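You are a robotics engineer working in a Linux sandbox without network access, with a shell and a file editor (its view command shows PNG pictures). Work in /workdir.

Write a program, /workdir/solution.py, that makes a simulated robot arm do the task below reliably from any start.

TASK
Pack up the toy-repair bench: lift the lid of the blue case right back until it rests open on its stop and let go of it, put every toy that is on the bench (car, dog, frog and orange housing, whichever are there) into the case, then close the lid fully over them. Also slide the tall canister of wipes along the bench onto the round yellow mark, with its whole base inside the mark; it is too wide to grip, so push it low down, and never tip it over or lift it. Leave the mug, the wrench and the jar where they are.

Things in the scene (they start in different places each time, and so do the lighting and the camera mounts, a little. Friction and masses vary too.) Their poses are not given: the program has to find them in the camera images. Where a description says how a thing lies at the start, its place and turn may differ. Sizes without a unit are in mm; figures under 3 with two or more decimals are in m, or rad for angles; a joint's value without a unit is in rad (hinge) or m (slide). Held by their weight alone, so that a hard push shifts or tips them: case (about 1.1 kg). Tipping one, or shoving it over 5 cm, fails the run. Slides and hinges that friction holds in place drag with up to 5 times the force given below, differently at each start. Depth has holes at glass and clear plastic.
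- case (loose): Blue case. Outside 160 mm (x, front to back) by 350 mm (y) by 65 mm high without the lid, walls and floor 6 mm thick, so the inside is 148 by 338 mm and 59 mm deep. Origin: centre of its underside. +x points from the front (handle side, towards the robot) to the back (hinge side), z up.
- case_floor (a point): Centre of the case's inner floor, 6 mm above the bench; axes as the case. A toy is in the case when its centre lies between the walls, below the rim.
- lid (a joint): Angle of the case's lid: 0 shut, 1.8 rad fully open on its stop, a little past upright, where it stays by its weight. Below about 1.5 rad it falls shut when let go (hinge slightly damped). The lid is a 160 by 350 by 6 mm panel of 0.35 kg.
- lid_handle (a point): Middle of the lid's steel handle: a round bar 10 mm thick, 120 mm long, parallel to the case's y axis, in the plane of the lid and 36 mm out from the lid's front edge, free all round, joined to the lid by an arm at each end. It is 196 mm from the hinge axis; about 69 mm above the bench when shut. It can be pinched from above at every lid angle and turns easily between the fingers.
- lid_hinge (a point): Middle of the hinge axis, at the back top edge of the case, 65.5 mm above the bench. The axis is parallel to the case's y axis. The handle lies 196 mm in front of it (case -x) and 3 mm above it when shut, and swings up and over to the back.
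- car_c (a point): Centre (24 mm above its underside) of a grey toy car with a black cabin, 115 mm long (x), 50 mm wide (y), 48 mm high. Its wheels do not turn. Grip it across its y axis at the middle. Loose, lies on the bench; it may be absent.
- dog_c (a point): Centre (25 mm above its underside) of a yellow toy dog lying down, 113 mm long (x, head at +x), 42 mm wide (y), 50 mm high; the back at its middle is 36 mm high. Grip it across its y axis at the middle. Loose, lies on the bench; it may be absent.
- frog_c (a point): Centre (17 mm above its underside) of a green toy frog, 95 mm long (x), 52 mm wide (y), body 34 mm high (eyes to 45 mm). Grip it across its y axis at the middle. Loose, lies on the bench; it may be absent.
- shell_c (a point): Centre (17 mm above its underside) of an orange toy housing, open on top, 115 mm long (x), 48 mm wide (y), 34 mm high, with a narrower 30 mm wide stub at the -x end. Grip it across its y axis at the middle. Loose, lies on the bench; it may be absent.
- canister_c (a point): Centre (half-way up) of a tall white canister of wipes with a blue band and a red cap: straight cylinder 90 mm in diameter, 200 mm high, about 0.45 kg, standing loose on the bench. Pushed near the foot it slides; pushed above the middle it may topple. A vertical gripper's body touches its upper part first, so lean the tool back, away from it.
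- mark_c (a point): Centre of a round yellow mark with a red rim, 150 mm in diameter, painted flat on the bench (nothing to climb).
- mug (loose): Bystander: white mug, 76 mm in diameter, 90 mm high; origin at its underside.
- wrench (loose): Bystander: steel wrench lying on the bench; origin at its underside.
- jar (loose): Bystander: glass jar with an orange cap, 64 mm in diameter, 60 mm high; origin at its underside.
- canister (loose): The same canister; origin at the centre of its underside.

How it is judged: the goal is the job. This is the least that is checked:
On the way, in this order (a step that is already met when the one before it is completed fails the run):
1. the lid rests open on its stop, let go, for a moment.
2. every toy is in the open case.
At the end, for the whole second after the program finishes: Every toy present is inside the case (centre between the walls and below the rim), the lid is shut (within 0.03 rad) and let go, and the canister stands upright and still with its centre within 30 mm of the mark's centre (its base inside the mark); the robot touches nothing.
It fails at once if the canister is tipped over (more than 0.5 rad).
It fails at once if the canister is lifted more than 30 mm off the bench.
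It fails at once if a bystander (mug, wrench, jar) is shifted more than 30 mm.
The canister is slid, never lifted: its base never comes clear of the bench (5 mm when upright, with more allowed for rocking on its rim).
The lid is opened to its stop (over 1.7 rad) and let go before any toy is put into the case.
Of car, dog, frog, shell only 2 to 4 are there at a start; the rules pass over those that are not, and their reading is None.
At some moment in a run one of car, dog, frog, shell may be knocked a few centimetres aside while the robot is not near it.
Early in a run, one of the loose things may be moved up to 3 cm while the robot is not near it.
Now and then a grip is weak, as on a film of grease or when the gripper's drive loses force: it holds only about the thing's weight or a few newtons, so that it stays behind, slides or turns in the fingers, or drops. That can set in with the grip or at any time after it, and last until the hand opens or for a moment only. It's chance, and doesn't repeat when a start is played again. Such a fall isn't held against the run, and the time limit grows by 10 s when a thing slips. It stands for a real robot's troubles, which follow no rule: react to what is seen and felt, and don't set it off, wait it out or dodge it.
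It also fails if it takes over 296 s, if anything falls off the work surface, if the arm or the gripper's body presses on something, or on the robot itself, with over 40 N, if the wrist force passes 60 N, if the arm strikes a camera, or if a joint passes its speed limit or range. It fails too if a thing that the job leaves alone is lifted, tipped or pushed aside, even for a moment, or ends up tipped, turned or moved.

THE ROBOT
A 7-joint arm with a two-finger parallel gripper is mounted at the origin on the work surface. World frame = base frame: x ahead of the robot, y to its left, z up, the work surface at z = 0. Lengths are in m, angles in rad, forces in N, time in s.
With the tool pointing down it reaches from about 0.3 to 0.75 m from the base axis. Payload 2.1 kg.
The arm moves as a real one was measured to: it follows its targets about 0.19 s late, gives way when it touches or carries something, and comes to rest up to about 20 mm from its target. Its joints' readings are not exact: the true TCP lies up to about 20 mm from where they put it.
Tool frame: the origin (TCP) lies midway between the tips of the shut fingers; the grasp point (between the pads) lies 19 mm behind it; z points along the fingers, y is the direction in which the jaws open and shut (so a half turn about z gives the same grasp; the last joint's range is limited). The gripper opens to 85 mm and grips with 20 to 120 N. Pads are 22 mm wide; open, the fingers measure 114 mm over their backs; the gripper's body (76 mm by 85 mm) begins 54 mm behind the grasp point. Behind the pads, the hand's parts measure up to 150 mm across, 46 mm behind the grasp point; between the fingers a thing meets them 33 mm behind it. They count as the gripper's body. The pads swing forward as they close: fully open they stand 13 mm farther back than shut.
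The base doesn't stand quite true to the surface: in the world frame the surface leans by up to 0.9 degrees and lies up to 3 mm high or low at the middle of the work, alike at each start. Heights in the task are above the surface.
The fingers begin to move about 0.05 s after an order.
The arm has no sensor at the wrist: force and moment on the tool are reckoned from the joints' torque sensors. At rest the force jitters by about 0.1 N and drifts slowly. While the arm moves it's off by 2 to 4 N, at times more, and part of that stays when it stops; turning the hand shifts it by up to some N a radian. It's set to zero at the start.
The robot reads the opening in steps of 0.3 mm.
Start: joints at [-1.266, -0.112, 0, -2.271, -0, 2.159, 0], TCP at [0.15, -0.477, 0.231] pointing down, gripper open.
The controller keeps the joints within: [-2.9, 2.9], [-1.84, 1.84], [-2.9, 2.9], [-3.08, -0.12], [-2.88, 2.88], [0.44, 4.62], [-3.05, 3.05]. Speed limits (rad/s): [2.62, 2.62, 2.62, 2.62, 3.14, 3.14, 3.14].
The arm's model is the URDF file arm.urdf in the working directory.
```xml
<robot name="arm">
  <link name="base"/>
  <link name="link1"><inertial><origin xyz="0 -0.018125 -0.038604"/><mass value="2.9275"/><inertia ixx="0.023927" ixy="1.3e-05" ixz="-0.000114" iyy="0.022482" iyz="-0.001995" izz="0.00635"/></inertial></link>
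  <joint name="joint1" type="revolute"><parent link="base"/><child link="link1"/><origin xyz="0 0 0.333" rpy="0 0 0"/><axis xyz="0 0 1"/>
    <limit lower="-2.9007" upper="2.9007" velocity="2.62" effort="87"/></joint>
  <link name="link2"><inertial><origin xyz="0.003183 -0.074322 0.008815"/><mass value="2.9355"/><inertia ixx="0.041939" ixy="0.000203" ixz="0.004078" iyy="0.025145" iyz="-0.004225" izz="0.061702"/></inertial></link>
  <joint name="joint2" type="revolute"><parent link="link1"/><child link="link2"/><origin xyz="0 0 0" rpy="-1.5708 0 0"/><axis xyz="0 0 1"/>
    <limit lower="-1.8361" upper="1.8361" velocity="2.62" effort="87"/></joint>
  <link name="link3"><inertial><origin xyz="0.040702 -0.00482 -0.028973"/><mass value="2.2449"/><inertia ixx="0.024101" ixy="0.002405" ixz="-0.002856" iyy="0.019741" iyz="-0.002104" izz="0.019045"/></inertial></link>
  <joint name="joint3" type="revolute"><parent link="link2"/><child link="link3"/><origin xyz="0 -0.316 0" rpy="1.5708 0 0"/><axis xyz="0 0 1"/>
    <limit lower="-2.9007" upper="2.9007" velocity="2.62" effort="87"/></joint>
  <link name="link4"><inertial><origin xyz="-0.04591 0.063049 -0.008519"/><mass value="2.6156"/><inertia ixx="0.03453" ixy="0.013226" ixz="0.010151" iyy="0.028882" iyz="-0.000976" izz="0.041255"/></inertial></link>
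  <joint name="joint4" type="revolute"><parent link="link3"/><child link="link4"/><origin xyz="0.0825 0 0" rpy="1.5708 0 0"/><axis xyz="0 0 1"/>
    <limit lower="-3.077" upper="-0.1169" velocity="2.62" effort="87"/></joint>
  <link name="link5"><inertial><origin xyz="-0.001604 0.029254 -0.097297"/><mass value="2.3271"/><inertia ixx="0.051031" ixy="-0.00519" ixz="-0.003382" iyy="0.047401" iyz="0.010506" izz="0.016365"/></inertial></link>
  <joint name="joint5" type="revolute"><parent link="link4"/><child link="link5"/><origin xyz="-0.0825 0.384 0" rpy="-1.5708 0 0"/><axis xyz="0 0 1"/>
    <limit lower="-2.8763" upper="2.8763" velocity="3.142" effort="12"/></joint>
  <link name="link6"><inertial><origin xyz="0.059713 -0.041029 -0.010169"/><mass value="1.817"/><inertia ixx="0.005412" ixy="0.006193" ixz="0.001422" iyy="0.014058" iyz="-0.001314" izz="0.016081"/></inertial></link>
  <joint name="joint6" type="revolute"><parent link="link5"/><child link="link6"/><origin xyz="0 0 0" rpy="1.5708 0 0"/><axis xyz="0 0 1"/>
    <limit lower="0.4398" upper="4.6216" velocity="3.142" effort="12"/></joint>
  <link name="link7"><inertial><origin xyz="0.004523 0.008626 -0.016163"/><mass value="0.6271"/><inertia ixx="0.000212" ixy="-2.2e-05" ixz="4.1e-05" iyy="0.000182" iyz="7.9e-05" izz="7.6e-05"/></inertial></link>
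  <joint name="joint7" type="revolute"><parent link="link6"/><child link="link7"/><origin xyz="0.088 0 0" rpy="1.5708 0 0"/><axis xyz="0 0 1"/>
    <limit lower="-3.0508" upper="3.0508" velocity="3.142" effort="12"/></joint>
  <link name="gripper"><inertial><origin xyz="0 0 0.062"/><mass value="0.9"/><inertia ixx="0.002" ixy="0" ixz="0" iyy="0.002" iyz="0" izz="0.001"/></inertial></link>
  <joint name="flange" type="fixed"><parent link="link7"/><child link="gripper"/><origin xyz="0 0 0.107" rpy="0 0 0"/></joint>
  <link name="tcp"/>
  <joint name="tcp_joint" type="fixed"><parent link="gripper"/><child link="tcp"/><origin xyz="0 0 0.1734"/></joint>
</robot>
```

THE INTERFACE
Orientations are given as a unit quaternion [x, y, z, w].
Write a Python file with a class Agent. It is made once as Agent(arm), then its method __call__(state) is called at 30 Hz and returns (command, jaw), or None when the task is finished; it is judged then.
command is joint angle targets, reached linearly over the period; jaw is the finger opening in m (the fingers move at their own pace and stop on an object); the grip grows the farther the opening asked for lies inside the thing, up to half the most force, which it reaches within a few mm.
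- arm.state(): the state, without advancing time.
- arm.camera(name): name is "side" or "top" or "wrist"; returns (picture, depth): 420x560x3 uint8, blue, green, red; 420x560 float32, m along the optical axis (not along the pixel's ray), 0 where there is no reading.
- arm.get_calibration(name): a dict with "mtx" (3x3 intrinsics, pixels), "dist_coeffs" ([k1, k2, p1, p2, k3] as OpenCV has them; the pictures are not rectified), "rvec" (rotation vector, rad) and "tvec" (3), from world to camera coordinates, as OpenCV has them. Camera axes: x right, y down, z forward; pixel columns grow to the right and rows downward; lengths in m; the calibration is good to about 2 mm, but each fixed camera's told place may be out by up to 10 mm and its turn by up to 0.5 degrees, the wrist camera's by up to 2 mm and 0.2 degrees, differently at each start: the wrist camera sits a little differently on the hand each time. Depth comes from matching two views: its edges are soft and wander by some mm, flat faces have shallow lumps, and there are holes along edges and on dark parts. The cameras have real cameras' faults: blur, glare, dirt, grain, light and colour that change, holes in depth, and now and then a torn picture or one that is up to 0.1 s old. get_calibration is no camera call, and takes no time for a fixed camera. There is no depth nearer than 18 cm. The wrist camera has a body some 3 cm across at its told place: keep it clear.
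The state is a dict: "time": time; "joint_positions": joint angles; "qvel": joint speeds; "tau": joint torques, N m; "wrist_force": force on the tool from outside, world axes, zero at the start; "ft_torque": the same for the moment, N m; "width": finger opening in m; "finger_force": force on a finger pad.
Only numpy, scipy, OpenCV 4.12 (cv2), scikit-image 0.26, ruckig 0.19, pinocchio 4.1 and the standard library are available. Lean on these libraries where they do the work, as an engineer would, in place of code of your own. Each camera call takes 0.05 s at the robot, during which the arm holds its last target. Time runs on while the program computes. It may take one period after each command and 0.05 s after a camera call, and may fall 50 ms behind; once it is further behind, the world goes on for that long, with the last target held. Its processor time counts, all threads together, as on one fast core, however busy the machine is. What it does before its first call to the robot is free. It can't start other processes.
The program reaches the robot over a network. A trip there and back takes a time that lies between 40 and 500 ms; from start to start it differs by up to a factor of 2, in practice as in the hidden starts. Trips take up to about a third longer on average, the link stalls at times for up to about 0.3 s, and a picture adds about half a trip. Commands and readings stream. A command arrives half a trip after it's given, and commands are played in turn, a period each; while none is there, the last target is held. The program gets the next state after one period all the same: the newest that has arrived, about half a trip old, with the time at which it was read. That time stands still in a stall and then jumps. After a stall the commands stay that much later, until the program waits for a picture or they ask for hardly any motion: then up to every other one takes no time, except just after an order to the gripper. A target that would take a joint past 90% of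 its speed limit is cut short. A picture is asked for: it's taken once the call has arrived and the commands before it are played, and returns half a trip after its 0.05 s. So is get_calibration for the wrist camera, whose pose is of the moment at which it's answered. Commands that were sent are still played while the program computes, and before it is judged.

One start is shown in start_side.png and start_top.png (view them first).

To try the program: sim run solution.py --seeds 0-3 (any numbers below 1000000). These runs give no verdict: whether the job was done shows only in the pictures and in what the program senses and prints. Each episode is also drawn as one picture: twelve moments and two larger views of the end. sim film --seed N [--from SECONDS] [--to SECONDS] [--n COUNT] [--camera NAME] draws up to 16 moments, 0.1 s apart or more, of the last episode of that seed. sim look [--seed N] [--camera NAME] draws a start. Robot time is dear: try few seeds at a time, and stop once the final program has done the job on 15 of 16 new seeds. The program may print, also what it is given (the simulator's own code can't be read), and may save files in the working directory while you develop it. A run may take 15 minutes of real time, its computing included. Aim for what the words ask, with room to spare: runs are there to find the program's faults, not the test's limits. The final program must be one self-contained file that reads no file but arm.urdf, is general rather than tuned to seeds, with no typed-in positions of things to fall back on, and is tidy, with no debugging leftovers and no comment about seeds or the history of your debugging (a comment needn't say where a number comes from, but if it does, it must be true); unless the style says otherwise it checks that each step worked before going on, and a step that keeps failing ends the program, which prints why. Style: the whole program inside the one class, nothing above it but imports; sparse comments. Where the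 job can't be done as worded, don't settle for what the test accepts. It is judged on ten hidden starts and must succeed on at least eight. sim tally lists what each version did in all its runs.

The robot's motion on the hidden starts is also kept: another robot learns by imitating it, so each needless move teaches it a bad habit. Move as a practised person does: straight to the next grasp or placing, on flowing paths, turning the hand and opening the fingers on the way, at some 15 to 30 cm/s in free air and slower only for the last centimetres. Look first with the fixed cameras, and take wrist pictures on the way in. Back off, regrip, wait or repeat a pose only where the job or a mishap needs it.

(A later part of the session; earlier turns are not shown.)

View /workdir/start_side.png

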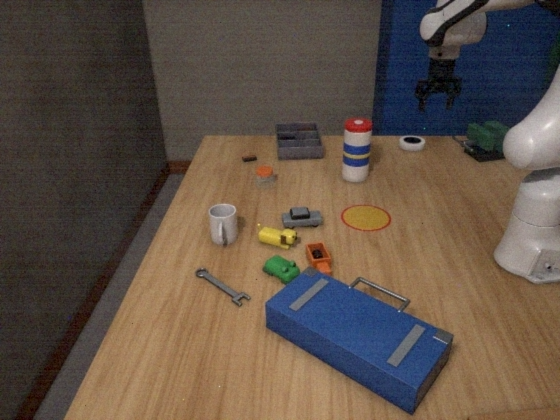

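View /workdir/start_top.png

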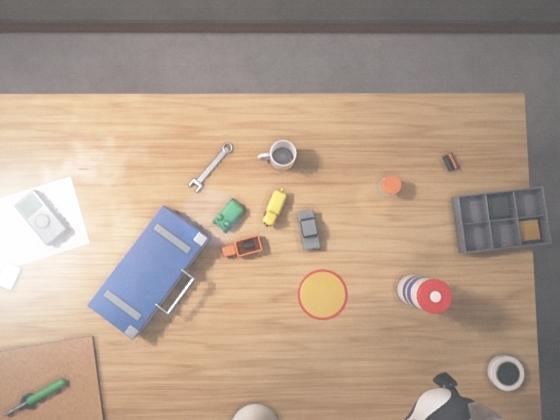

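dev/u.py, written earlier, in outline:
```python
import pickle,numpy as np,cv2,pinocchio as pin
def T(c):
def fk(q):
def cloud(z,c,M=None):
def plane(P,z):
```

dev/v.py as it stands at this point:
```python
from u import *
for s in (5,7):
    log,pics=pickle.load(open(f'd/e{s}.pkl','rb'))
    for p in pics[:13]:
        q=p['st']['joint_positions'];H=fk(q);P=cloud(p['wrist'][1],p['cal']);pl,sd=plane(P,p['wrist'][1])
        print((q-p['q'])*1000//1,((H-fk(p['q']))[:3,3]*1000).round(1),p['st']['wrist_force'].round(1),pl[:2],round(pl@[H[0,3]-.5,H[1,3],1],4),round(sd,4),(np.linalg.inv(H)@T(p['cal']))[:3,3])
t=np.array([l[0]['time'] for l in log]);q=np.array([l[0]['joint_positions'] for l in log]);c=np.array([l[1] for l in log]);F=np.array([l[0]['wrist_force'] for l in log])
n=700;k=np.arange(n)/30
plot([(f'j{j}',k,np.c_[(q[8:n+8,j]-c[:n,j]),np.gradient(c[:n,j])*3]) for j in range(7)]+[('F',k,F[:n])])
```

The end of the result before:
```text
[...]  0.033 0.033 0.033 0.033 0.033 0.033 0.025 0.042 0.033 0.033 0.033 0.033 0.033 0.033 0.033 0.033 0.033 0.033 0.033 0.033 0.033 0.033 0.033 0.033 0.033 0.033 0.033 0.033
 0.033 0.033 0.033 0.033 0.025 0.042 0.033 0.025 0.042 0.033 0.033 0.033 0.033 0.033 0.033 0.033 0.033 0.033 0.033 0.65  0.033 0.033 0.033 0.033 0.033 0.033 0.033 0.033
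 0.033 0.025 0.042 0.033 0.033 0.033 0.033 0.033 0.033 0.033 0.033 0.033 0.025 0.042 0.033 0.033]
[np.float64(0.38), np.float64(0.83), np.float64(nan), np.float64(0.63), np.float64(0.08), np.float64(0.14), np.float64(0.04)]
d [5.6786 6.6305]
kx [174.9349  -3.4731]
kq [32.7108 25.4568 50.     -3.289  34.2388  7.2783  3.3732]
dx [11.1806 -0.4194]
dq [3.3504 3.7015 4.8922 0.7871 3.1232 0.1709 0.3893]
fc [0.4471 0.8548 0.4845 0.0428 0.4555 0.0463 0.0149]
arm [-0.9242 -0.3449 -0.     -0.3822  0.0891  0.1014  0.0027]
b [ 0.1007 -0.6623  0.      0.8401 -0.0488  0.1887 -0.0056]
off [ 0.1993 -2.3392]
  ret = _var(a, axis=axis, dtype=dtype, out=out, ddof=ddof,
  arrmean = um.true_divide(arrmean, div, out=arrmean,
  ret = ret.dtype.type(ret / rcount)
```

```bash
cd /workdir/dev; cat > dyn.py <<'E'
from u import *
from scipy.optimize import least_squares
fid=m.getFrameId('tcp');D=[]
for s in (5,7):
    log,_=pickle.load(open(f'd/e{s}.pkl','rb'))
    t=np.array([l[0]['time'] for l in log]);q=np.array([l[0]['joint_positions'] for l in log]);c=np.array([l[1] for l in log])
    J=np.array([pin.computeFrameJacobian(m,dt,x,fid,pin.LOCAL_WORLD_ALIGNED).copy() for x in q]);M=np.array([pin.crba(m,dt,x).copy() for x in q]);z=np.array([fk(y)[:3,2] for y in q])
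    good=np.convolve(abs(np.gradient(t)-1/30)>.012,np.ones(5),'same')==0
    D.append((q,c,J,M,z,good))
def sim(X):
    B=len(X);out=[];I=np.eye(7);h=1/30
    for s,(q,c,J,M,z,good) in enumerate(D):
        k=np.arange(len(q));cd=np.array([[np.interp(k-d,k,c[:,j]) for j in range(7)] for d in X[:,s]]).transpose(2,0,1)
        x=np.tile(q[0],(B,1));v=x*0;f=x*0;R=[]
        for n in k:
            Jv=J[n,:3][None]+X[:,34,None,None]*np.cross(J[n,3:].T,-z[n]).T[None];A=Jv.transpose(0,2,1)@Jv;W=J[n,3:].T@J[n,3:]
            Kp=X[:,2,None,None]*A+X[:,3,None,None]*W+X[:,4:11,None]*I;Kd=X[:,11,None,None]*A+X[:,12,None,None]*W+X[:,13:20,None]*I
            Mm=M[n]+X[:,27:34,None]*I
            S=np.linalg.inv(Mm/h+Kd+Kp*h/2)
            rhs=np.einsum('bjk,bk->bj',Mm/h,v)+np.einsum('bjk,bk->bj',Kp,cd[n]-x)+X[:,35,None]*J[n,2]
            v=np.einsum('bjk,bk->bj',S,rhs+f)
            for it in range(4):
                for j in range(7):
                    fn=np.clip(f[:,j]-v[:,j]/S[:,j,j],-X[:,20+j],X[:,20+j]);v=v+S[:,:,j]*(fn-f[:,j])[:,None];f[:,j]=fn
            x=x+v*h;e=x-q[n];R.append(np.c_[e@J[n,:3].T,e*.2]*good[n])
        out.append(np.array(R).transpose(1,0,2).reshape(B,-1))
    return np.hstack(out)
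x0=np.r_[3,4,750,15,40,30,50,25,35,25,10,37,2,4,6,5,5,3,2,1,[.6]*7,[.1]*7,0.17,-3.]
sc=abs(x0);w=.003/sc;w[2]*=10
fun=lambda x:np.r_[sim(x[None])[0],(x-x0)*w]
def jac(x):
    r=sim(np.vstack([x,x+np.diag(sc*.01)]));return np.vstack([((r[1:]-r[0])/(sc*.01)[:,None]).T,np.diag(w)])
o=least_squares(fun,x0,jac,loss='soft_l1',f_scale=.0005,x_scale=sc,max_nfev=25,bounds=(np.r_[[0]*34,-1,-20],np.inf));x=o.x
for n,a in dict(d=x[:2],kx=x[2:4],kq=x[4:11],dx=x[11:13],dq=x[13:20],fc=x[20:27],arm=x[27:34],off=x[34:]).items():print(n,a)
r=sim(x[None])[0].reshape(-1,10);print(np.median(abs(r),0),r.std(0));np.save('d/dyn.npy',x)
plot([('xyz',np.arange(1407)/30,r[:1407,:3]),('xyz',np.arange(1407)/30,r[1407:,:3])],H=300)
E
time python3 dyn.py
```

```text
d [5.4892 6.4633]
kx [556.8051  50.5531]
kq [184.149    0.0003 118.9254  36.7568  38.7393  43.978   11.3905]
dx [47.5603  6.8173]
dq [21.6468  1.9362  0.      9.3162  0.      3.7753  0.482 ]
fc [1.9095 1.0797 1.789  0.7368 1.3428 1.7713 1.027 ]
arm [1.6864 0.0062 0.1491 0.1817 0.1158 0.0767 0.0674]
off [ 0.1882 -3.319 ]
[0.0006 0.0004 0.0008 0.0002 0.0004 0.0001 0.0004 0.     0.0007 0.0003] [0.0042 0.0017 0.0071 0.0006 0.0013 0.0003 0.0027 0.0004 0.0011 0.0041]

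real	1m0.716s
user	1m13.917s
sys	0m0.404s
```

View /workdir/m.png

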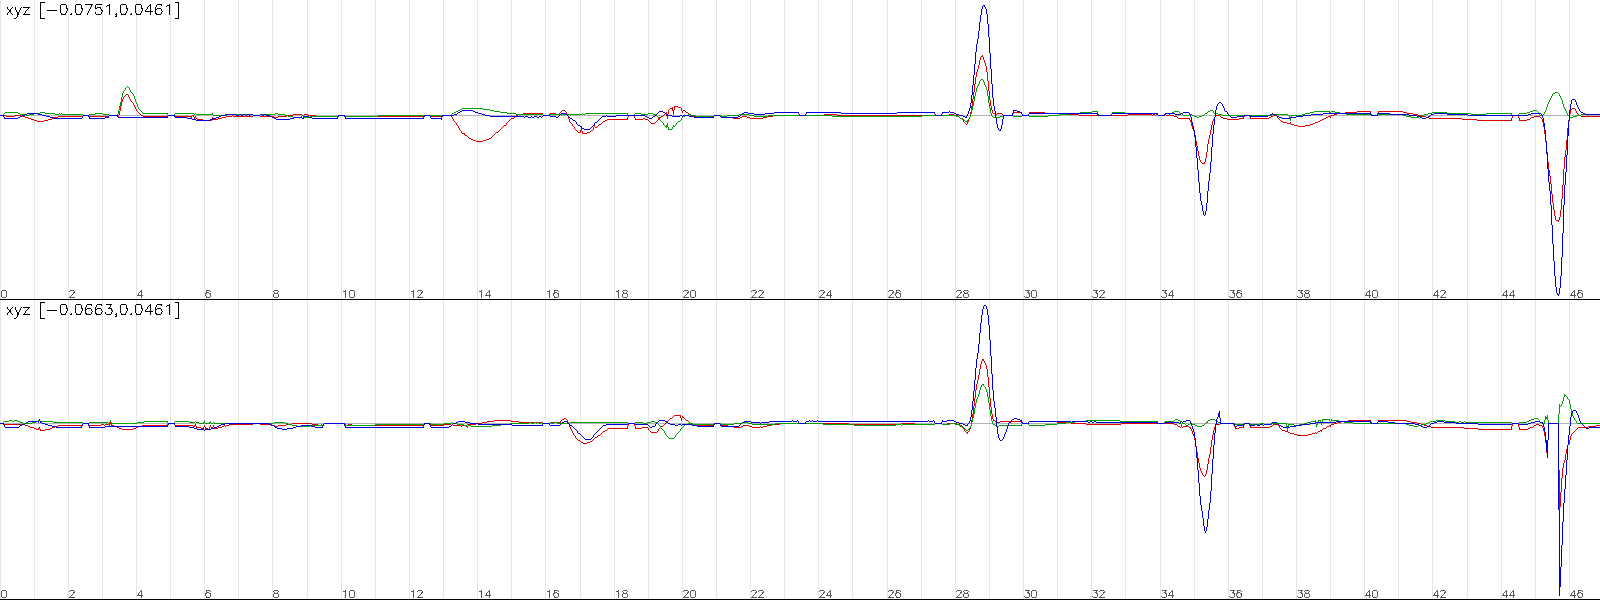

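```bash
cd /workdir/dev; cat > v.py <<'E'
from u import *
log,pics=pickle.load(open(f'd/e5.pkl','rb'))
q=np.array([l[0]['joint_positions'] for l in log]);c=np.array([l[1] for l in log]);v=np.array([l[0]['qvel'] for l in log])
P=np.array([fk(x)[:3,3] for x in q]);C=np.array([fk(x)[:3,3] for x in c])
a,b=26*30,46*30+15;k=np.arange(a,b)/30;d=8
plot([(f'j{j} vel',k,np.c_[v[a+d:b+d,j],np.gradient(c[a:b,j])*30]) for j in range(7)]+[('xyz err',k,P[a+d:b+d]-C[a:b]),('vel',k,np.gradient(C[a:b],axis=0)*30)],H=150)
E
python3 v.py
```

View /workdir/m.png

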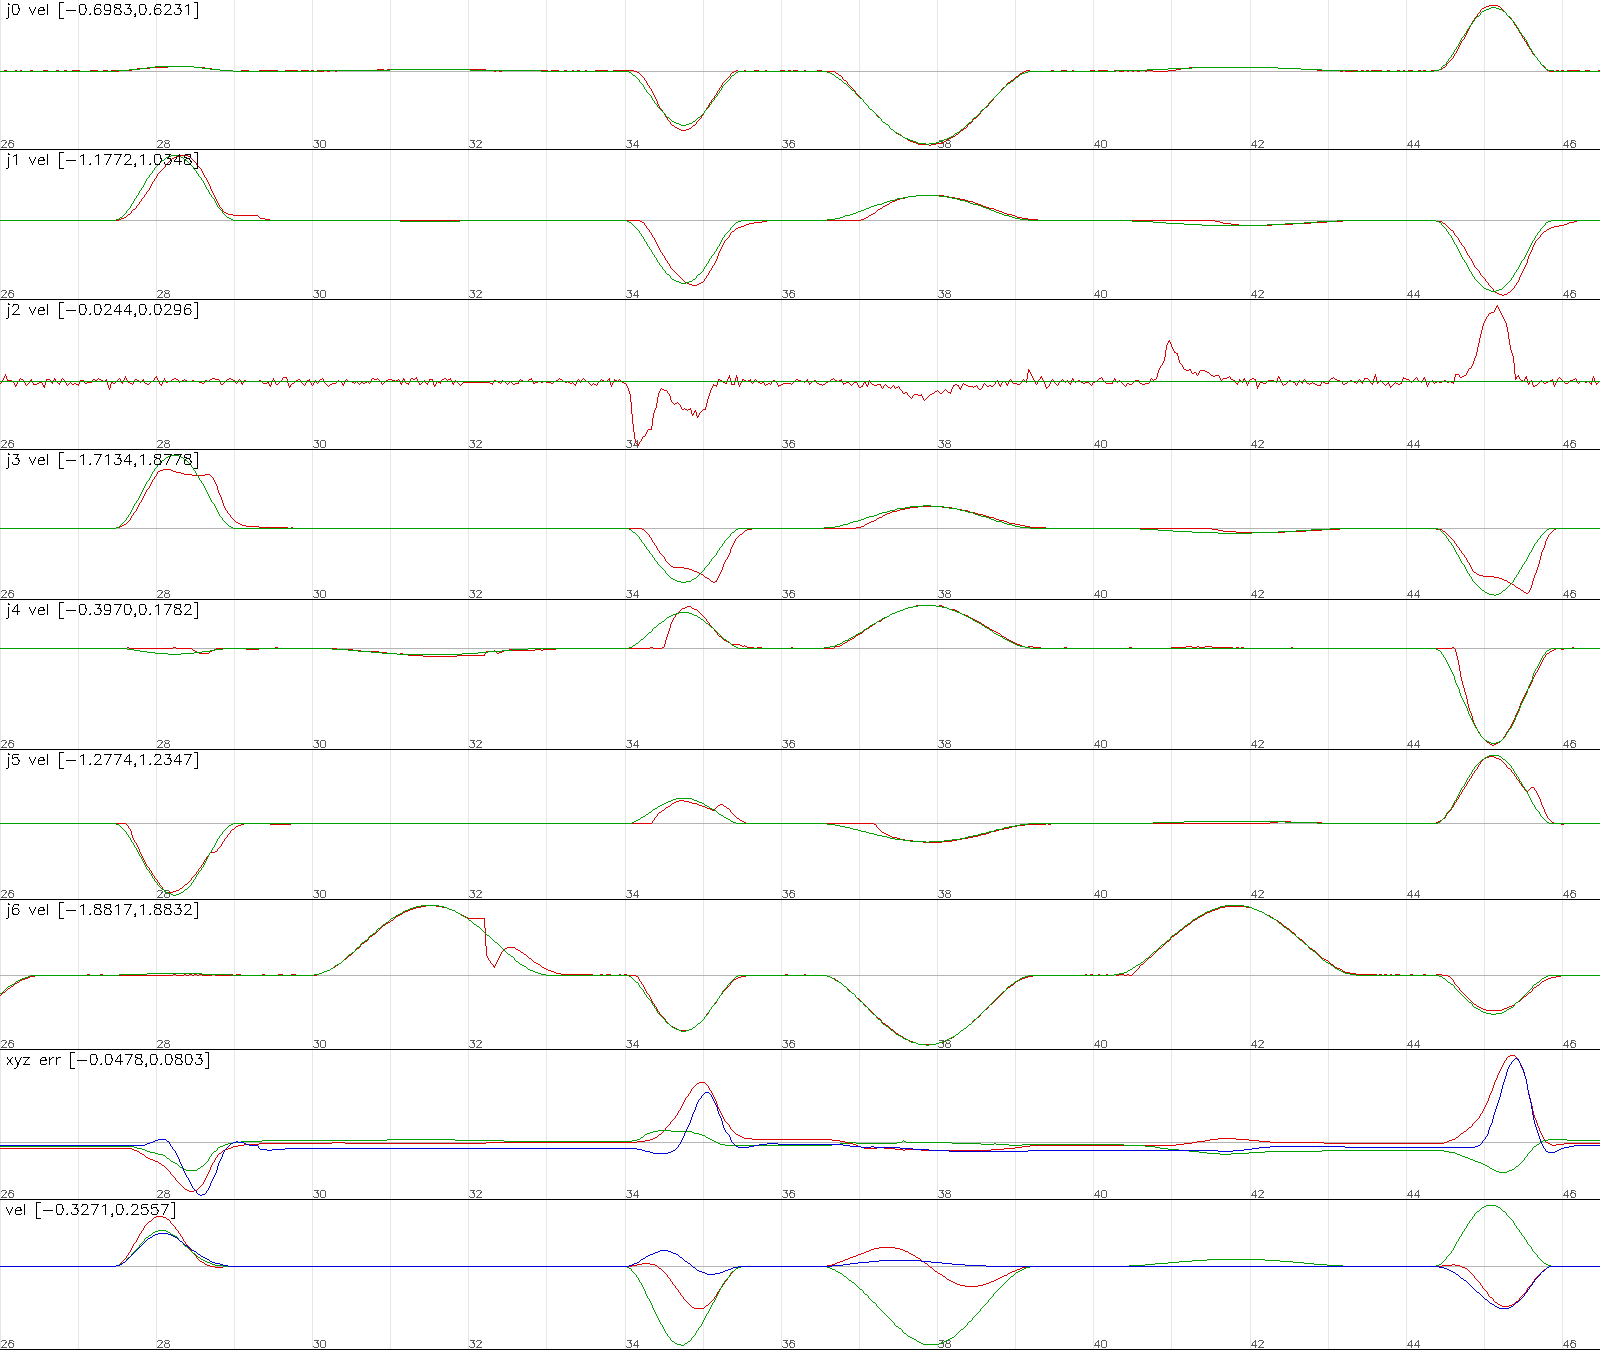

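```bash
cd /workdir/dev; python3 - <<'E'
s=open('dyn.py').read()
s=s.replace("    D.append(","    good&=np.convolve(abs(np.gradient(c[:,3])*30)>1.15,np.r_[np.zeros(30),np.ones(31)],'same')==0\n    D.append(")
s=s.replace("w=.003/sc;w[2]*=10","w=.012/sc").replace("x0=np.r_[3,4,750,15,40,30,50,25,35,25,10,37,2,4,6,5,5,3,2,1,[.6]*7","x0=np.r_[5,6,750,15,40,30,50,25,35,25,10,37,2,4,6,5,5,3,2,1,[1.]*7").replace("max_nfev=25","max_nfev=40")
open('dyn.py','w').write(s)
E
time python3 dyn.py
```

View /workdir/m.png

```text
d [5.4704 6.4391]
kx [443.864   35.1953]
kq [65.3909 14.8567 95.9607 39.8808 35.6084 20.8862  8.8362]
dx [37.8576  4.7719]
dq [8.7091 4.633  4.9047 8.4621 0.0059 1.4963 0.458 ]
fc [0.9655 0.9496 1.3162 1.0303 1.1356 0.9585 0.7187]
arm [0.4172 0.1015 0.0998 0.142  0.1018 0.0012 0.0571]
off [ 0.1454 -2.5798]
[0.0003 0.0003 0.0005 0.0001 0.0002 0.0002 0.0001 0.     0.0003 0.0002] [0.0016 0.0012 0.0006 0.0005 0.0009 0.0003 0.0011 0.0003 0.0005 0.0041]

real	1m8.597s
user	1m21.682s
sys	0m0.472s
```

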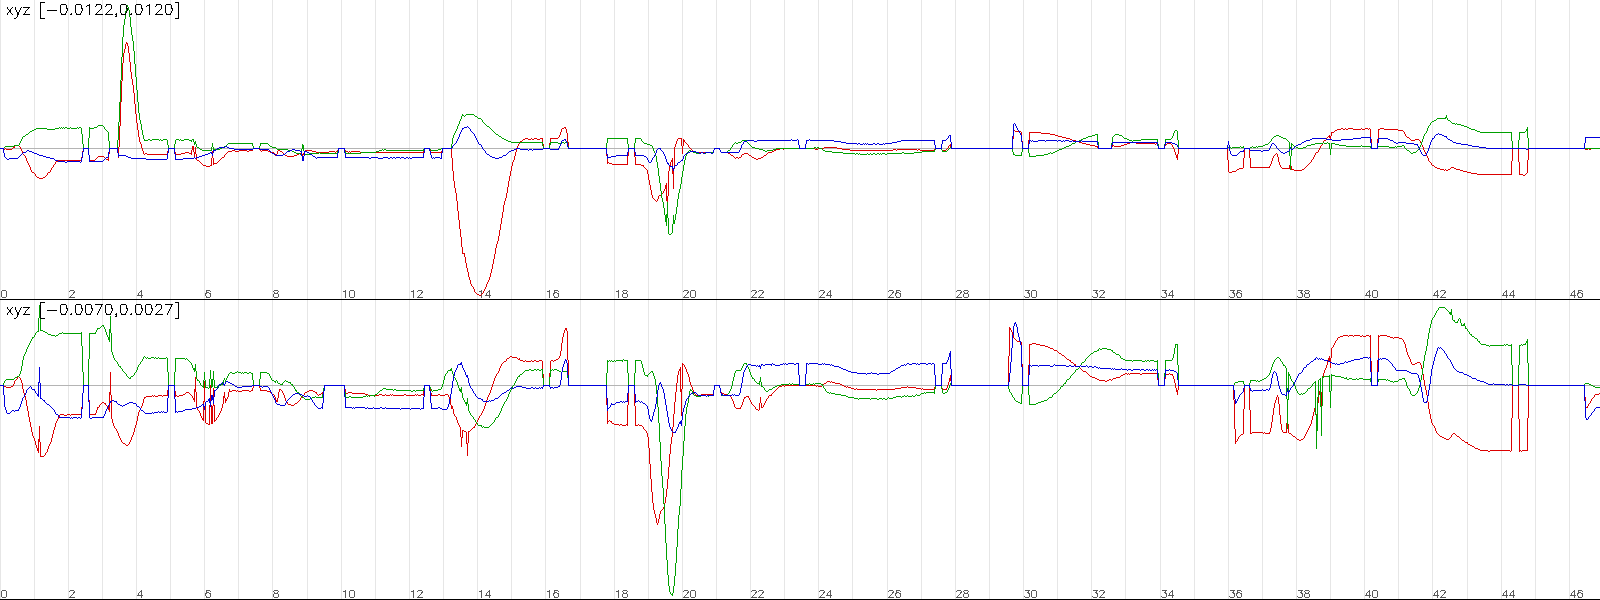

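```bash
cd /workdir/dev; cat > v.py <<'E'
from u import *
def hm(P,z,x0,x1,y0,y1,c):
    pl,_=plane(P,z);h=P[...,2]-(pl[0]*(P[...,0]-.5)+pl[1]*P[...,1]+pl[2])
    n=(round((x1-x0)/c),round((y1-y0)/c));i=((x1-P[...,0])/c).astype(int);j=((y1-P[...,1])/c).astype(int);ok=(z>0)&(i>=0)&(j>=0)&(i<n[0])&(j<n[1])
    k=i[ok]*n[1]+j[ok];N=np.bincount(k,minlength=n[0]*n[1]);H=(np.bincount(k,h[ok],n[0]*n[1])/np.maximum(N,1)).reshape(n)
    im=cv2.applyColorMap(np.clip((H+.005)/.085*255,0,255).astype('u1'),cv2.COLORMAP_TURBO);im[N.reshape(n)==0]=255;return im
t=[]
for i in (0,2,8,9,10,11):
    d=pickle.load(open(f'd/cap{i}.pkl','rb'));z=d['top'][0][1]
    t.append(cv2.resize(hm(cloud(z,d['top_cal']),z,.28,.88,-.6,.3,.004),(600,400),interpolation=0))
log,pics=pickle.load(open('d/e5.pkl','rb'))
for k,b in ((2,(.3,.7,-.55,.05)),(3,(.4,.7,-.3,.15)),(8,(.25,.65,-.05,.55))):
    p=pics[k];z=p['wrist'][1];t.append(cv2.resize(hm(cloud(z,p['cal']),z,*b,.002),(600,400),interpolation=0))
cv2.imwrite('../m.png',np.vstack([np.hstack(t[i:i+3]) for i in range(0,9,3)]))
E
python3 v.py
```

View /workdir/m.png

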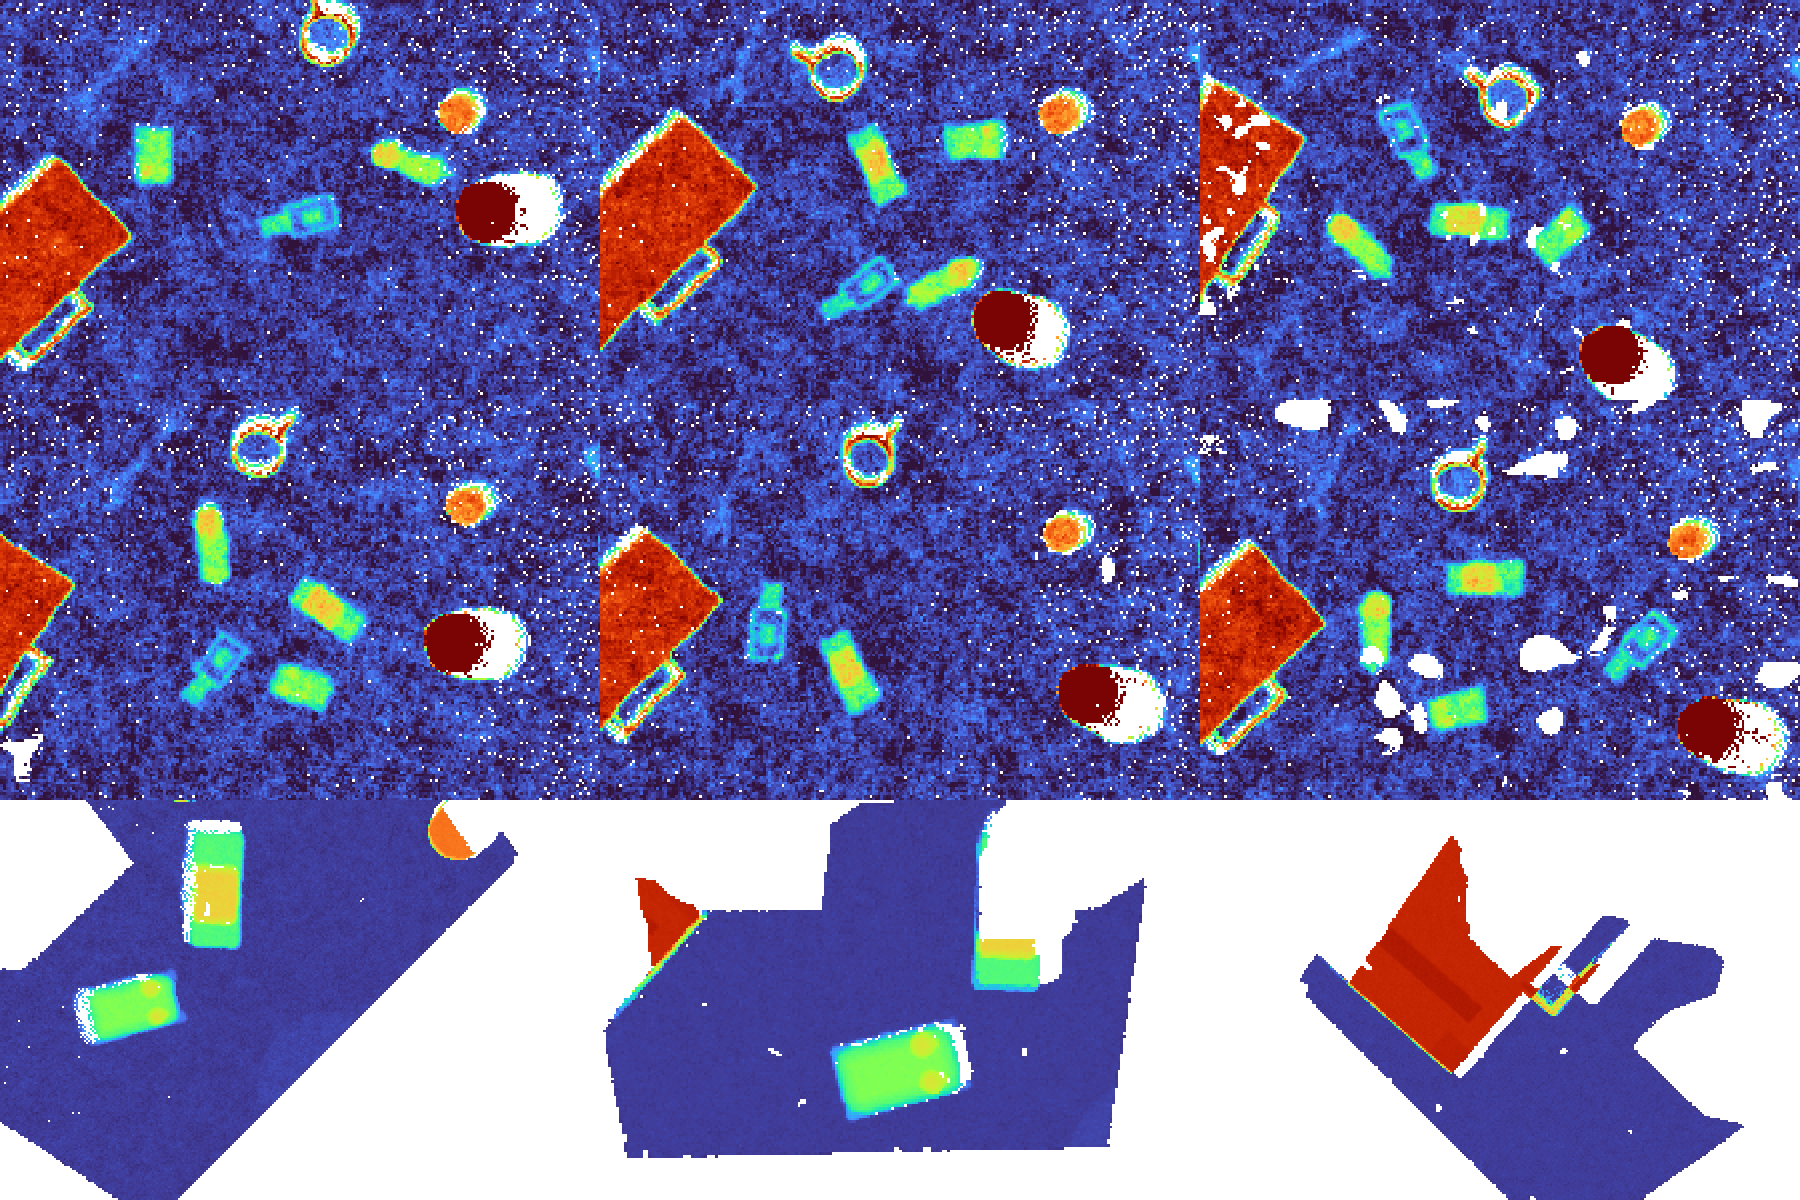

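```bash
cd /workdir; cat > solution.py <<'E'
from itertools import product
from types import SimpleNamespace

import cv2
import numpy as np
import pinocchio as pin
from scipy import ndimage, optimize


class Agent:
    """Opens the case, packs the toys, shuts the lid and slides the canister onto its mark.

    A hand pose is [x, y, height above the bench, yaw, lean x, lean y, jaw opening], where the
    lean is the horizontal direction in which the fingers point, times their angle from vertical.
    """

    class Stuck(Exception):
        """A step that cannot be done, or keeps failing."""

    DT = 1 / 30
    FREE_SPEED = 0.28
    JOINT_SPEED = np.array([1.0, 0.85, 1.0, 0.9, 1.3, 1.3, 1.8])
    BUMP_FORCE = 14.0

    # True minus read joint angles, fitted to wrist pictures taken from many poses.
    JOINT_OFFSET = np.array([0.001, 0.0074, 0.0068, 0.0003, 0.0293, -0.0235, 0.006])
    # The arm's impedance and friction, fitted to its tracking of free moves.
    JOINT_STIFFNESS = np.diag([65.4, 14.9, 96.0, 39.9, 35.6, 20.9, 8.8])
    JOINT_DAMPING = np.diag([8.7, 4.6, 4.9, 8.5, 0.0, 1.5, 0.46])
    JOINT_FRICTION = np.array([0.97, 0.95, 1.32, 1.03, 1.14, 0.96, 0.72])
    HAND_STIFFNESS, HAND_DAMPING = (444.0, 35.2), (37.9, 4.8)
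    SPRING_BEHIND_TCP, SAG_FORCE = 0.145, 2.6

    CELL, MAP_CORNER, MAP_SHAPE = 0.004, np.array([0.0, -0.8]), (240, 400)
    CASE_HALF, RIM, WALL = np.array([0.08, 0.175]), 0.065, 0.006
    HINGE, LID_STOP = np.array([0.08, 0.0655]), 1.8
    CAN_RADIUS, CAN_HEIGHT, MARK_RADIUS = 0.045, 0.2, 0.075
    WIDE, CRADLE, PUSH_LEAN = 0.085, 0.076, 0.95

    def __init__(self, arm):
        cv2.setNumThreads(1)
        self.arm = arm
        self.model = pin.buildModelFromUrdf("arm.urdf")
        self.data = self.model.createData()
        self.tcp = self.model.getFrameId("tcp")
        self.cells = (np.stack(np.indices(self.MAP_SHAPE), -1) + 0.5) * self.CELL + self.MAP_CORNER
        self.map = np.zeros(self.MAP_SHAPE, np.float32)
        self.bench = np.zeros(3)
        self.friction = np.zeros(7)
        self.shift = {"top": np.zeros(2), "side": np.zeros(2)}
        self.case = self.canister = self.mark = None
        self.lid = 0.0
        self.packed, self.phantoms = [], []
        self.script = self.job()

    def __call__(self, state):
        self.state = state
        try:
            return next(self.script, None)
        except self.Stuck as reason:
            self.say(f"giving up: {reason}")
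            return None

    def say(self, text):
        print(f"{self.state['time']:5.1f} s  {text}")

    # The job

    def job(self):
        self.survey()
        for _ in range(3):
            yield from self.open_lid()
            yield from self.pack()
            if (yield from self.close_lid()):
                break
        else:
            raise self.Stuck("the lid will not shut over the toys")
        yield from self.slide_canister()
        self.say("done")

    def survey(self):
        self.q = self.joints()
        hand = self.forward(self.q)
        self.cameras = {name: self.calibration(name) for name in ("top", "side", "wrist")}
        self.mount = np.linalg.inv(self.forward(self.q - self.JOINT_OFFSET)) @ self.cameras["wrist"].pose
        self.look("wrist")
        self.pose = np.r_[self.hand_position(), np.arctan2(hand[1, 0], hand[0, 0]), 0, 0, self.WIDE]
        for _ in range(4):
            top, side = self.look("top"), self.look("side")
            self.update_map(side)
            self.update_map(top)
            self.case, self.canister = self.find_case(), self.find_canister(top)
            if self.case is not None and self.canister is not None:
                break
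        else:
            raise self.Stuck("cannot see the case and the canister")
        from_side = self.find_canister(side, self.canister)
        if from_side is not None:
            self.shift["side"] = self.canister - from_side
        self.find_mark(top)
        self.find_mark(side)
        self.bystanders = self.grow(self.tall_things() & ~self.case_zone(), 0.02)
        self.toy_count = len(self.loose_toys())
        self.say(f"{self.toy_count} toys on the bench")

    def open_lid(self):
        for _ in range(5):
            hover = self.handle_pose(0.0, self.WIDE)
            hover[2] = 0.19
            yield from self.travel(hover, leave=self.pose[2] + 0.03 * (self.pose[6] < self.WIDE))
            yield from self.hold(0.15)
            self.fit_case(self.look("wrist"), search=0.036)
            if (yield from self.swing_lid(0.0, 1.75)):
                self.map[self.case_zone()] = 0
                self.lid = self.LID_STOP
                if (yield from self.inspect_case()):
                    self.say("lid open")
                    return
            self.lid = 0.0
            self.say("the lid did not stay open")
        raise self.Stuck("cannot open the lid")

    def close_lid(self):
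        for _ in range(4):
            carried = yield from self.swing_lid(self.LID_STOP - 0.02, 0.0)
            self.lid = self.lid_angle(self.look("side"))
            if not carried:
                yield from self.travel(self.lookout(), leave=self.pose[2] + 0.03)
                yield from self.hold(0.15)
                self.lid = self.lid_angle(self.look("wrist"))
            if self.lid < 1.5:
                self.say(f"lid down, at {self.lid:.3f} rad")
                shut, self.lid = self.lid < 0.04, 0.0
                return shut
            self.lid = self.LID_STOP
        raise self.Stuck("cannot bring the lid down")

    def swing_lid(self, start, end):
        """Pinches the handle, carries it round the hinge and lets go; False if it was lost."""
        opening = end > start
        grasp = self.handle_pose(start, 0.034 if opening else 0.046)
        if not (yield from self.travel(grasp, arrive=grasp[2] + 0.04, gentle=True)):
            return False
        yield from self.grip(0.0)
        arc = np.array([self.handle_pose(angle, 0.0) for angle in np.linspace(start, end, 30)])
        carried = self.state["width"] > 0.005
        if carried:
            carried = yield from self.follow(arc, self.pace(arc, 0.19, True, True),
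                                             lambda: self.state["width"] < 0.004)
        if not carried:
            self.say("lost the handle")
        yield from self.hold(0.1)
        yield from self.release(0.046 if opening else 0.034)
        return carried

    def inspect_case(self):
        """Looks into the case from above; False if its lid is not on the stop."""
        yield from self.travel(self.lookout(), leave=max(self.pose[2] + 0.03, 0.09))
        yield from self.hold(0.15)
        view = self.look("wrist")
        if self.lid_angle(view) < 1.7:
            return False
        self.fit_case(view, search=0.024)
        self.update_map(view)
        self.watch_bench()
        inside = self.to_frame(self.cells, self.case)
        inside = np.all(np.abs(inside) < self.CASE_HALF - self.WALL - 0.005, axis=-1)
        self.packed = self.find_toys(inside & (self.map > self.WALL + 0.01))
        self.proud = self.find_proud_toy(view)
        return True

    def pack(self):
        checked = True
        for _ in range(16):
            toys = self.loose_toys()
            if not checked and (not toys or self.packed is None):
                if not (yield from self.inspect_case()):
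                    self.lid = 0.0
                    yield from self.open_lid()
                checked, toys = True, self.loose_toys()
            toy = self.proud or self.toy_in_the_way(len(toys)) or self.easiest(toys)
            if toy is None:
                if len(self.packed) < self.toy_count:
                    self.say(f"{self.toy_count} toys were seen at the start, and no more is in sight")
                self.say(f"{len(self.packed)} toys in the case")
                return
            self.proud, checked = None, False
            yield from self.pack_toy(toy, sum(other is not toy for other in toys))
        raise self.Stuck("the toys keep failing to go into the case")

    def pack_toy(self, toy, others):
        toy = yield from self.approach_toy(toy)
        if toy is None:
            return
        from_case = self.near_case(toy.pose[:2], 0.0)
        grasp = self.plan_grasp(toy)
        if grasp.room < -0.004:
            raise self.Stuck("there is no room for the fingers beside a toy")
        reached = yield from self.travel(grasp.pose, arrive=grasp.pose[2] + 0.06, gentle=True, ignore=toy)
        if reached:
            yield from self.grip(0.01, self.watch_bench)
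        width = self.state["width"]
        if not reached or width < 0.02:
            self.say("missed the toy")
            yield from self.release(grasp.pose[6])
            self.packed = None if from_case else self.packed
            return

        self.map[self.footprint(toy, 0.008)] = 0
        self.packed = [other for other in self.packed if np.hypot(*(other.pose - toy.pose)[:2]) > 0.03]
        span = max(width, toy.size[1])
        slot = np.r_[self.from_frame([0, self.free_slot(span, others)], self.case), self.case[2]]
        place = self.toy_pose(slot, grasp.pose[2] - toy.base + self.WALL + 0.002, 0.01, grasp.along, grasp.pitch)
        pickup = self.pose.copy()

        def dropped():
            return self.state["width"] < min(width - 0.012, 0.025)

        load = (toy.size, grasp.along, grasp.pose[2] - toy.base, grasp.pitch)
        arrived = yield from self.travel(place, leave=pickup[2] + 0.06, arrive=place[2] + 0.08,
                                         gentle=True, load=load, abort=dropped)
        yield from self.hold(0.15)
        if dropped():
            self.say("the toy slipped out")
            if self.near_case(self.pose[:2], 0.1):
                self.packed = None
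            yield from self.look_below(self.WIDE if self.pose[2] > 0.1 else grasp.pose[6])
            return
        seated = arrived and self.hand_position()[2] < place[2] + 0.008
        if not seated and not from_case:
            self.say("the toy met something on the way in; putting it back")
            yield from self.travel(pickup + [0, 0, 0.003, 0, 0, 0, 0], leave=0.11, arrive=0.08,
                                   gentle=True, load=load, abort=dropped)
        yield from self.release(width + 0.011, self.watch_bench)
        if seated:
            self.packed.append(SimpleNamespace(pose=slot, size=np.array([toy.size[0], span])))
            self.say("toy packed")
        else:
            self.packed = None

    def approach_toy(self, toy):
        """Hovers over a toy and measures it with the wrist camera; None if it is not there."""
        for _ in range(3):
            grasp = self.plan_grasp(toy)
            hover = grasp.pose.copy()
            hover[2], hover[6] = 0.15 + toy.base, self.WIDE
            hover[:2] += max(0.012 - 0.14 * grasp.pitch, 0) * self.unit(hover[3])
            while self.room(hover, self.obstacles(hover[None])) < 0.012 and hover[2] < 0.3:
                hover[2] += 0.03
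            yield from self.travel(hover, leave=max(self.pose[2], 0.085))
            yield from self.hold(0.15)
            view = self.look("wrist")
            self.update_map(view)
            if not self.near_case(toy.pose[:2], 0.0):
                nearest = min(self.loose_toys(), default=None, key=lambda t: np.hypot(*(t.pose - toy.pose)[:2]))
                if nearest is None or np.hypot(*(nearest.pose - toy.pose)[:2]) > 0.08:
                    self.say("no toy here")
                    self.phantoms.append(toy.pose[:2])
                    return None
            else:
                nearest = toy
            seen = self.measure_toy(view, nearest) or nearest
            moved, toy = np.hypot(*(seen.pose - toy.pose)[:2]), seen
            if moved < 0.025:
                break
        return toy

    def look_below(self, jaw):
        """Rises, if need be, to where the wrist camera can see what lies under the hand."""
        above = self.pose.copy()
        above[2], above[6] = max(above[2], 0.15), jaw
        yield from self.travel(above, leave=above[2])
        yield from self.release(jaw)
        self.watch_bench()
        self.update_map(self.look("wrist"))

    def slide_canister(self):
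        top = self.look("top")
        self.update_map(top)
        self.find_mark(top)
        if self.mark is None:
            raise self.Stuck("cannot see the mark")
        for attempt in range(5):
            from_top = self.find_canister(top, self.canister)
            if from_top is not None:
                self.canister = from_top
                miss = np.hypot(*(from_top - self.mark.centre - self.shift["top"]))
                self.say(f"canister {1000 * miss:.0f} mm from the mark's centre")
                if miss < 0.018:
                    return
            if attempt < 4:
                yield from self.push(from_top)
                top = self.look("top")
                self.update_map(top)
        raise self.Stuck("cannot get the canister onto the mark")

    def push(self, from_top):
        """Cradles the canister's foot between the fingertips and slides it to the mark."""
        pointing = self.unit(self.plan_push()[0, 3] + np.pi)
        hover = self.cradle_pose(self.canister, pointing, 0.29, 0.04)
        hover[4:6] *= 0.35 / self.PUSH_LEAN
        yield from self.travel(hover, leave=max(self.pose[2] + 0.02, 0.09))
        yield from self.hold(0.15)
        view = self.look("wrist")
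        self.update_map(view)
        seen = self.find_canister(view, self.canister)
        if seen is not None:
            self.canister = seen
            if from_top is not None and np.hypot(*(seen - from_top)) < 0.025:
                self.shift["top"] += seen - from_top
        stroke = self.plan_push()
        pointing = self.unit(stroke[0, 3] + np.pi)
        high, low = (self.cradle_pose(self.canister, pointing, stroke[0, 2] + rise, gap)
                     for rise, gap in ((0.11, 0.055), (0.0, 0.045)))
        way_in = np.vstack([self.route(high), self.bend(high, low, stroke[0])])
        leave = self.cradle_pose(np.zeros(2), self.unit(stroke[-1, 3] + np.pi), 0, 0.05) \
            - self.cradle_pose(np.zeros(2), self.unit(stroke[-1, 3] + np.pi), 0)
        speeds = np.r_[self.pace(way_in, self.FREE_SPEED, False, True), self.pace(stroke, 0.09, True, True)]
        if not (yield from self.follow(np.vstack([way_in, stroke]), speeds)):
            self.say("the push met something")
        pointing = self.unit(self.pose[3] + np.pi)
        self.canister = self.pose[:2] - self.cradle_pose(np.zeros(2), pointing, 0)[:2]
        yield from self.release(self.WIDE)
        back = self.pose + np.r_[-0.045 * pointing, 0, 0, 0, 0, 0]
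        way_out = self.bend(self.pose, back, back + np.r_[-0.01 * pointing, 0.08, 0, 0, 0, 0])
        yield from self.follow(way_out, self.pace(way_out, 0.2, True, False))
        yield from self.hold(0.15)

    # Hand poses

    def lookout(self):
        return np.r_[self.case[:2], 0.28, self.case[2], 0, 0, self.WIDE]

    def handle_pose(self, angle, jaw):
        along, up = self.HINGE + self.turn([-0.196, 0.003], -angle)
        lean = 0.25 * angle / self.LID_STOP
        xy = self.from_frame([along + 0.018 * np.sin(lean), 0], self.case)
        return np.r_[xy, up - 0.018 * np.cos(lean), self.case[2] - np.pi / 2, lean * self.unit(self.case[2]), jaw]

    def toy_pose(self, toy, height, jaw, along, pitch, roll=0.0):
        xy = self.from_frame([along + 0.01 * pitch, 0.01 * roll], toy)
        return np.r_[xy, height, toy[2], self.turn([pitch, roll], toy[2]), jaw]

    def cradle_pose(self, centre, pointing, height, gap=0.0):
        tips_ahead = 0.011 * np.cos(self.PUSH_LEAN) - self.pad_retreat(self.CRADLE) * np.sin(self.PUSH_LEAN)
        behind = np.sqrt(self.CAN_RADIUS ** 2 - self.CRADLE ** 2 / 4) + tips_ahead + gap
        xy = centre - behind * pointing
        yaw = self.near_angle(np.arctan2(-pointing[1], -pointing[0]), np.arctan2(xy[1], xy[0]))
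        return np.r_[xy, height, yaw, self.PUSH_LEAN * pointing, self.CRADLE]

    # Planning

    def easiest(self, toys):
        def effort(toy):
            grasp = self.plan_grasp(toy, quick=True)
            return np.hypot(*(toy.pose - self.case)[:2]) + 50 * max(0.012 - grasp.room, 0)

        return min(toys, key=effort, default=None)

    def plan_grasp(self, toy, quick=False):
        """The plainest grasp across the toy that leaves room all round, or else the roomiest."""
        bearing = np.arctan2(toy.pose[1], toy.pose[0])
        yaws = [self.near_angle(toy.pose[2] + flip, bearing) for flip in (0, np.pi)]
        options = product([yaw for yaw in yaws if abs(yaw - bearing) < 2.7], (0.028, 0.016),
                          *([[0]] * 3 if quick else [(0, 0.009, -0.009), (0, 0.2, 0.4), (0, 0.14, -0.14, 0.28, -0.28)]))

        def awkwardness(option):
            yaw, slack, along, pitch, roll = option
            turning = abs(yaw - self.pose[3]) + abs(yaw - self.case[2])
            return 0.25 * turning - 30 * slack + 50 * abs(along) + 3 * pitch + 9 * abs(roll)

        points = self.obstacles(np.r_[toy.pose[:2], 0][None], toy, reach=0.19)
        best = SimpleNamespace(score=-np.inf)
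        for option in sorted(options, key=awkwardness):
            yaw, slack, along, pitch, roll = option
            height = toy.base + 0.013 + 0.008 * pitch + 0.02 * abs(roll)
            jaw = min(toy.size[1] + slack, self.WIDE)
            pose = self.toy_pose(np.r_[toy.pose[:2], yaw], height, jaw, along, pitch, roll)
            room = self.room(pose, points) if self.reachable(pose) else -1.0
            score = min(room, 0.013) - 0.002 * awkwardness(option)
            if score > best.score:
                best = SimpleNamespace(pose=pose, along=along, pitch=pitch, room=room, score=score)
            if 0.013 - 0.002 * awkwardness(option) <= best.score:
                break
        return best

    def taken_spans(self, toys):
        spans = []
        for toy in toys:
            middle = self.to_frame(toy.pose[:2], self.case)[1]
            half = np.abs(self.unit(toy.pose[2] - self.case[2]))[::-1] @ toy.size / 2
            spans.append((middle - half, middle + half))
        return spans

    def lay_out(self, widths, spans):
        """Where along the case the first of these toys goes so that all fit; None if they do not."""
        for gap in (0.04, 0.03, 0.024, 0.02, 0.017, 0.014, 0.011):
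            taken, places = list(spans), []
            for width in widths:
                limit = self.CASE_HALF[1] - self.WALL - width / 2 - max(0.038, 1.6 * gap + 0.008)
                free = [y for y in np.arange(limit, -limit, -0.001)
                        if all(y - width / 2 - gap > high or y + width / 2 + gap < low for low, high in taken)]
                if not free:
                    break
                places.append(free[0])
                taken.append((free[0] - width / 2, free[0] + width / 2))
            else:
                return places[0]
        return None

    def free_slot(self, width, others):
        for count in range(others, -1, -1):
            place = self.lay_out([width] + [0.05] * count, self.taken_spans(self.packed))
            if place is not None:
                return place
        raise self.Stuck("there is no free place in the case")

    def toy_in_the_way(self, waiting):
        """A toy in the case that has to be laid anew to make room for the others, if any."""
        if not waiting or self.lay_out([0.05] * waiting, self.taken_spans(self.packed)) is not None:
            return None
        for toy in sorted(self.packed, key=lambda t: -np.ptp(self.taken_spans([t]))):
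            rest = self.taken_spans([other for other in self.packed if other is not toy])
            if self.lay_out([0.05] * (waiting + 1), rest) is not None:
                return SimpleNamespace(pose=toy.pose, size=toy.size, base=self.WALL)
        return None

    def plan_push(self):
        """Hand poses for the straightest stroke to the mark that is in reach and clear of things.

        Far out the hand cannot stand squarely behind the canister, so it may point up to
        45 degrees off the direction of travel (the cradle holds to 57), and the stroke may curve.
        """
        start, goal = self.canister, self.mark.centre + self.shift["top"]
        heading = np.arctan2(*(goal - start)[::-1])
        points = self.obstacles(np.c_[[start, goal], [0, 0]], reach=0.36, canister=False)
        options = product(np.radians(np.arange(-40, 41, 8)), np.radians(np.arange(-45, 46, 7.5)), (0.025, 0.045))
        best, best_room = None, 0.004
        for curve, skew, height in sorted(options, key=lambda o: 1.3 * o[0] ** 2 + o[1] ** 2 + 15 * o[2]):
            corner = start + self.turn(goal - start, -curve) / (2 * np.cos(curve))
            centres = self.bend(start, corner, goal)
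            angles = heading + skew + np.linspace(-curve, curve, len(centres))
            entry = self.cradle_pose(start, self.unit(angles[0]), height + 0.01, 0.05)
            if not self.reachable(entry):
                continue
            stroke = np.array([self.cradle_pose(c, self.unit(a), height) for c, a in zip(centres, angles)])
            if not all(map(self.reachable, stroke[::3])):
                continue
            passing = np.linalg.norm(points[:, None, :2] - centres[None, 3::3], axis=2).min(initial=1) - self.CAN_RADIUS
            room = min(passing, *(self.room(pose, points) for pose in (entry, *stroke[::3])))
            if room > 0.02:
                return stroke
            if room > best_room:
                best, best_room = stroke, room
        if best is None:
            raise self.Stuck("there is no clear way to push the canister")
        return best

    def route(self, goal, leave=0.0, arrive=0.0, load=None, ignore=None):
        """The lowest clear arch to the goal, upright below the heights `leave` and `arrive`."""
        first, last = self.pose.copy(), goal.copy()
        first[2], last[2] = max(first[2], leave), max(last[2], arrive)
        points = self.obstacles(np.linspace(first, last, 5), ignore, reach=0.3)
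        at_ends = [self.room(pose, points, load) for pose in (first, last)]
        distance = np.hypot(*(last - first)[:2])
        best, best_spare = None, -np.inf
        for rise, inward in ((0, 0), (1, 0), (2, 0), (1, 0.07), (3, 0), (2, 0.07), (2, 0.14), (4, 0), (4, 0.1), (6, 0)):
            corners = np.array([first, last])
            for corner, end in zip(corners, (self.pose, goal)):
                corner[2] += min(0.15 * distance, 0.05) * (corner[2] > end[2] + 1e-3)
            if rise:
                corners[:, 2] = np.maximum(corners[:, 2], corners[:, 2].min() + 0.045 * rise)
            middle = corners.mean(axis=0)
            middle[:2] *= max(1 - inward / np.hypot(*middle[:2]), 0.36 / np.hypot(*middle[:2]))
            corners[:, :2] += 0.5 * (middle[:2] - corners[:, :2].mean(axis=0))
            arch = np.vstack([self.bend(first, corners[0], middle), self.bend(middle, corners[1], last)])
            spare = np.inf
            for pose in arch[2::2]:
                wanted = min(0.025, *(room - 0.003 + 0.1 * np.hypot(*(pose - end)[:2])
                                      for room, end in zip(at_ends, (first, last))))
                spare = min(spare, self.room(pose, points, load) - wanted if self.reachable(pose) else -1.0)
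                if spare < min(best_spare, 0):
                    break
            if spare - 0.001 * rise > best_spare:
                best, best_spare = arch, spare - 0.001 * rise
            if spare >= -0.002:
                break
        if best_spare < -0.024:
            raise self.Stuck("there is no clear way for the hand")
        return np.vstack([np.linspace(self.pose, first, 6), best, np.linspace(last, goal, 8)])

    def obstacles(self, poses, toy=None, reach=0.26, canister=True):
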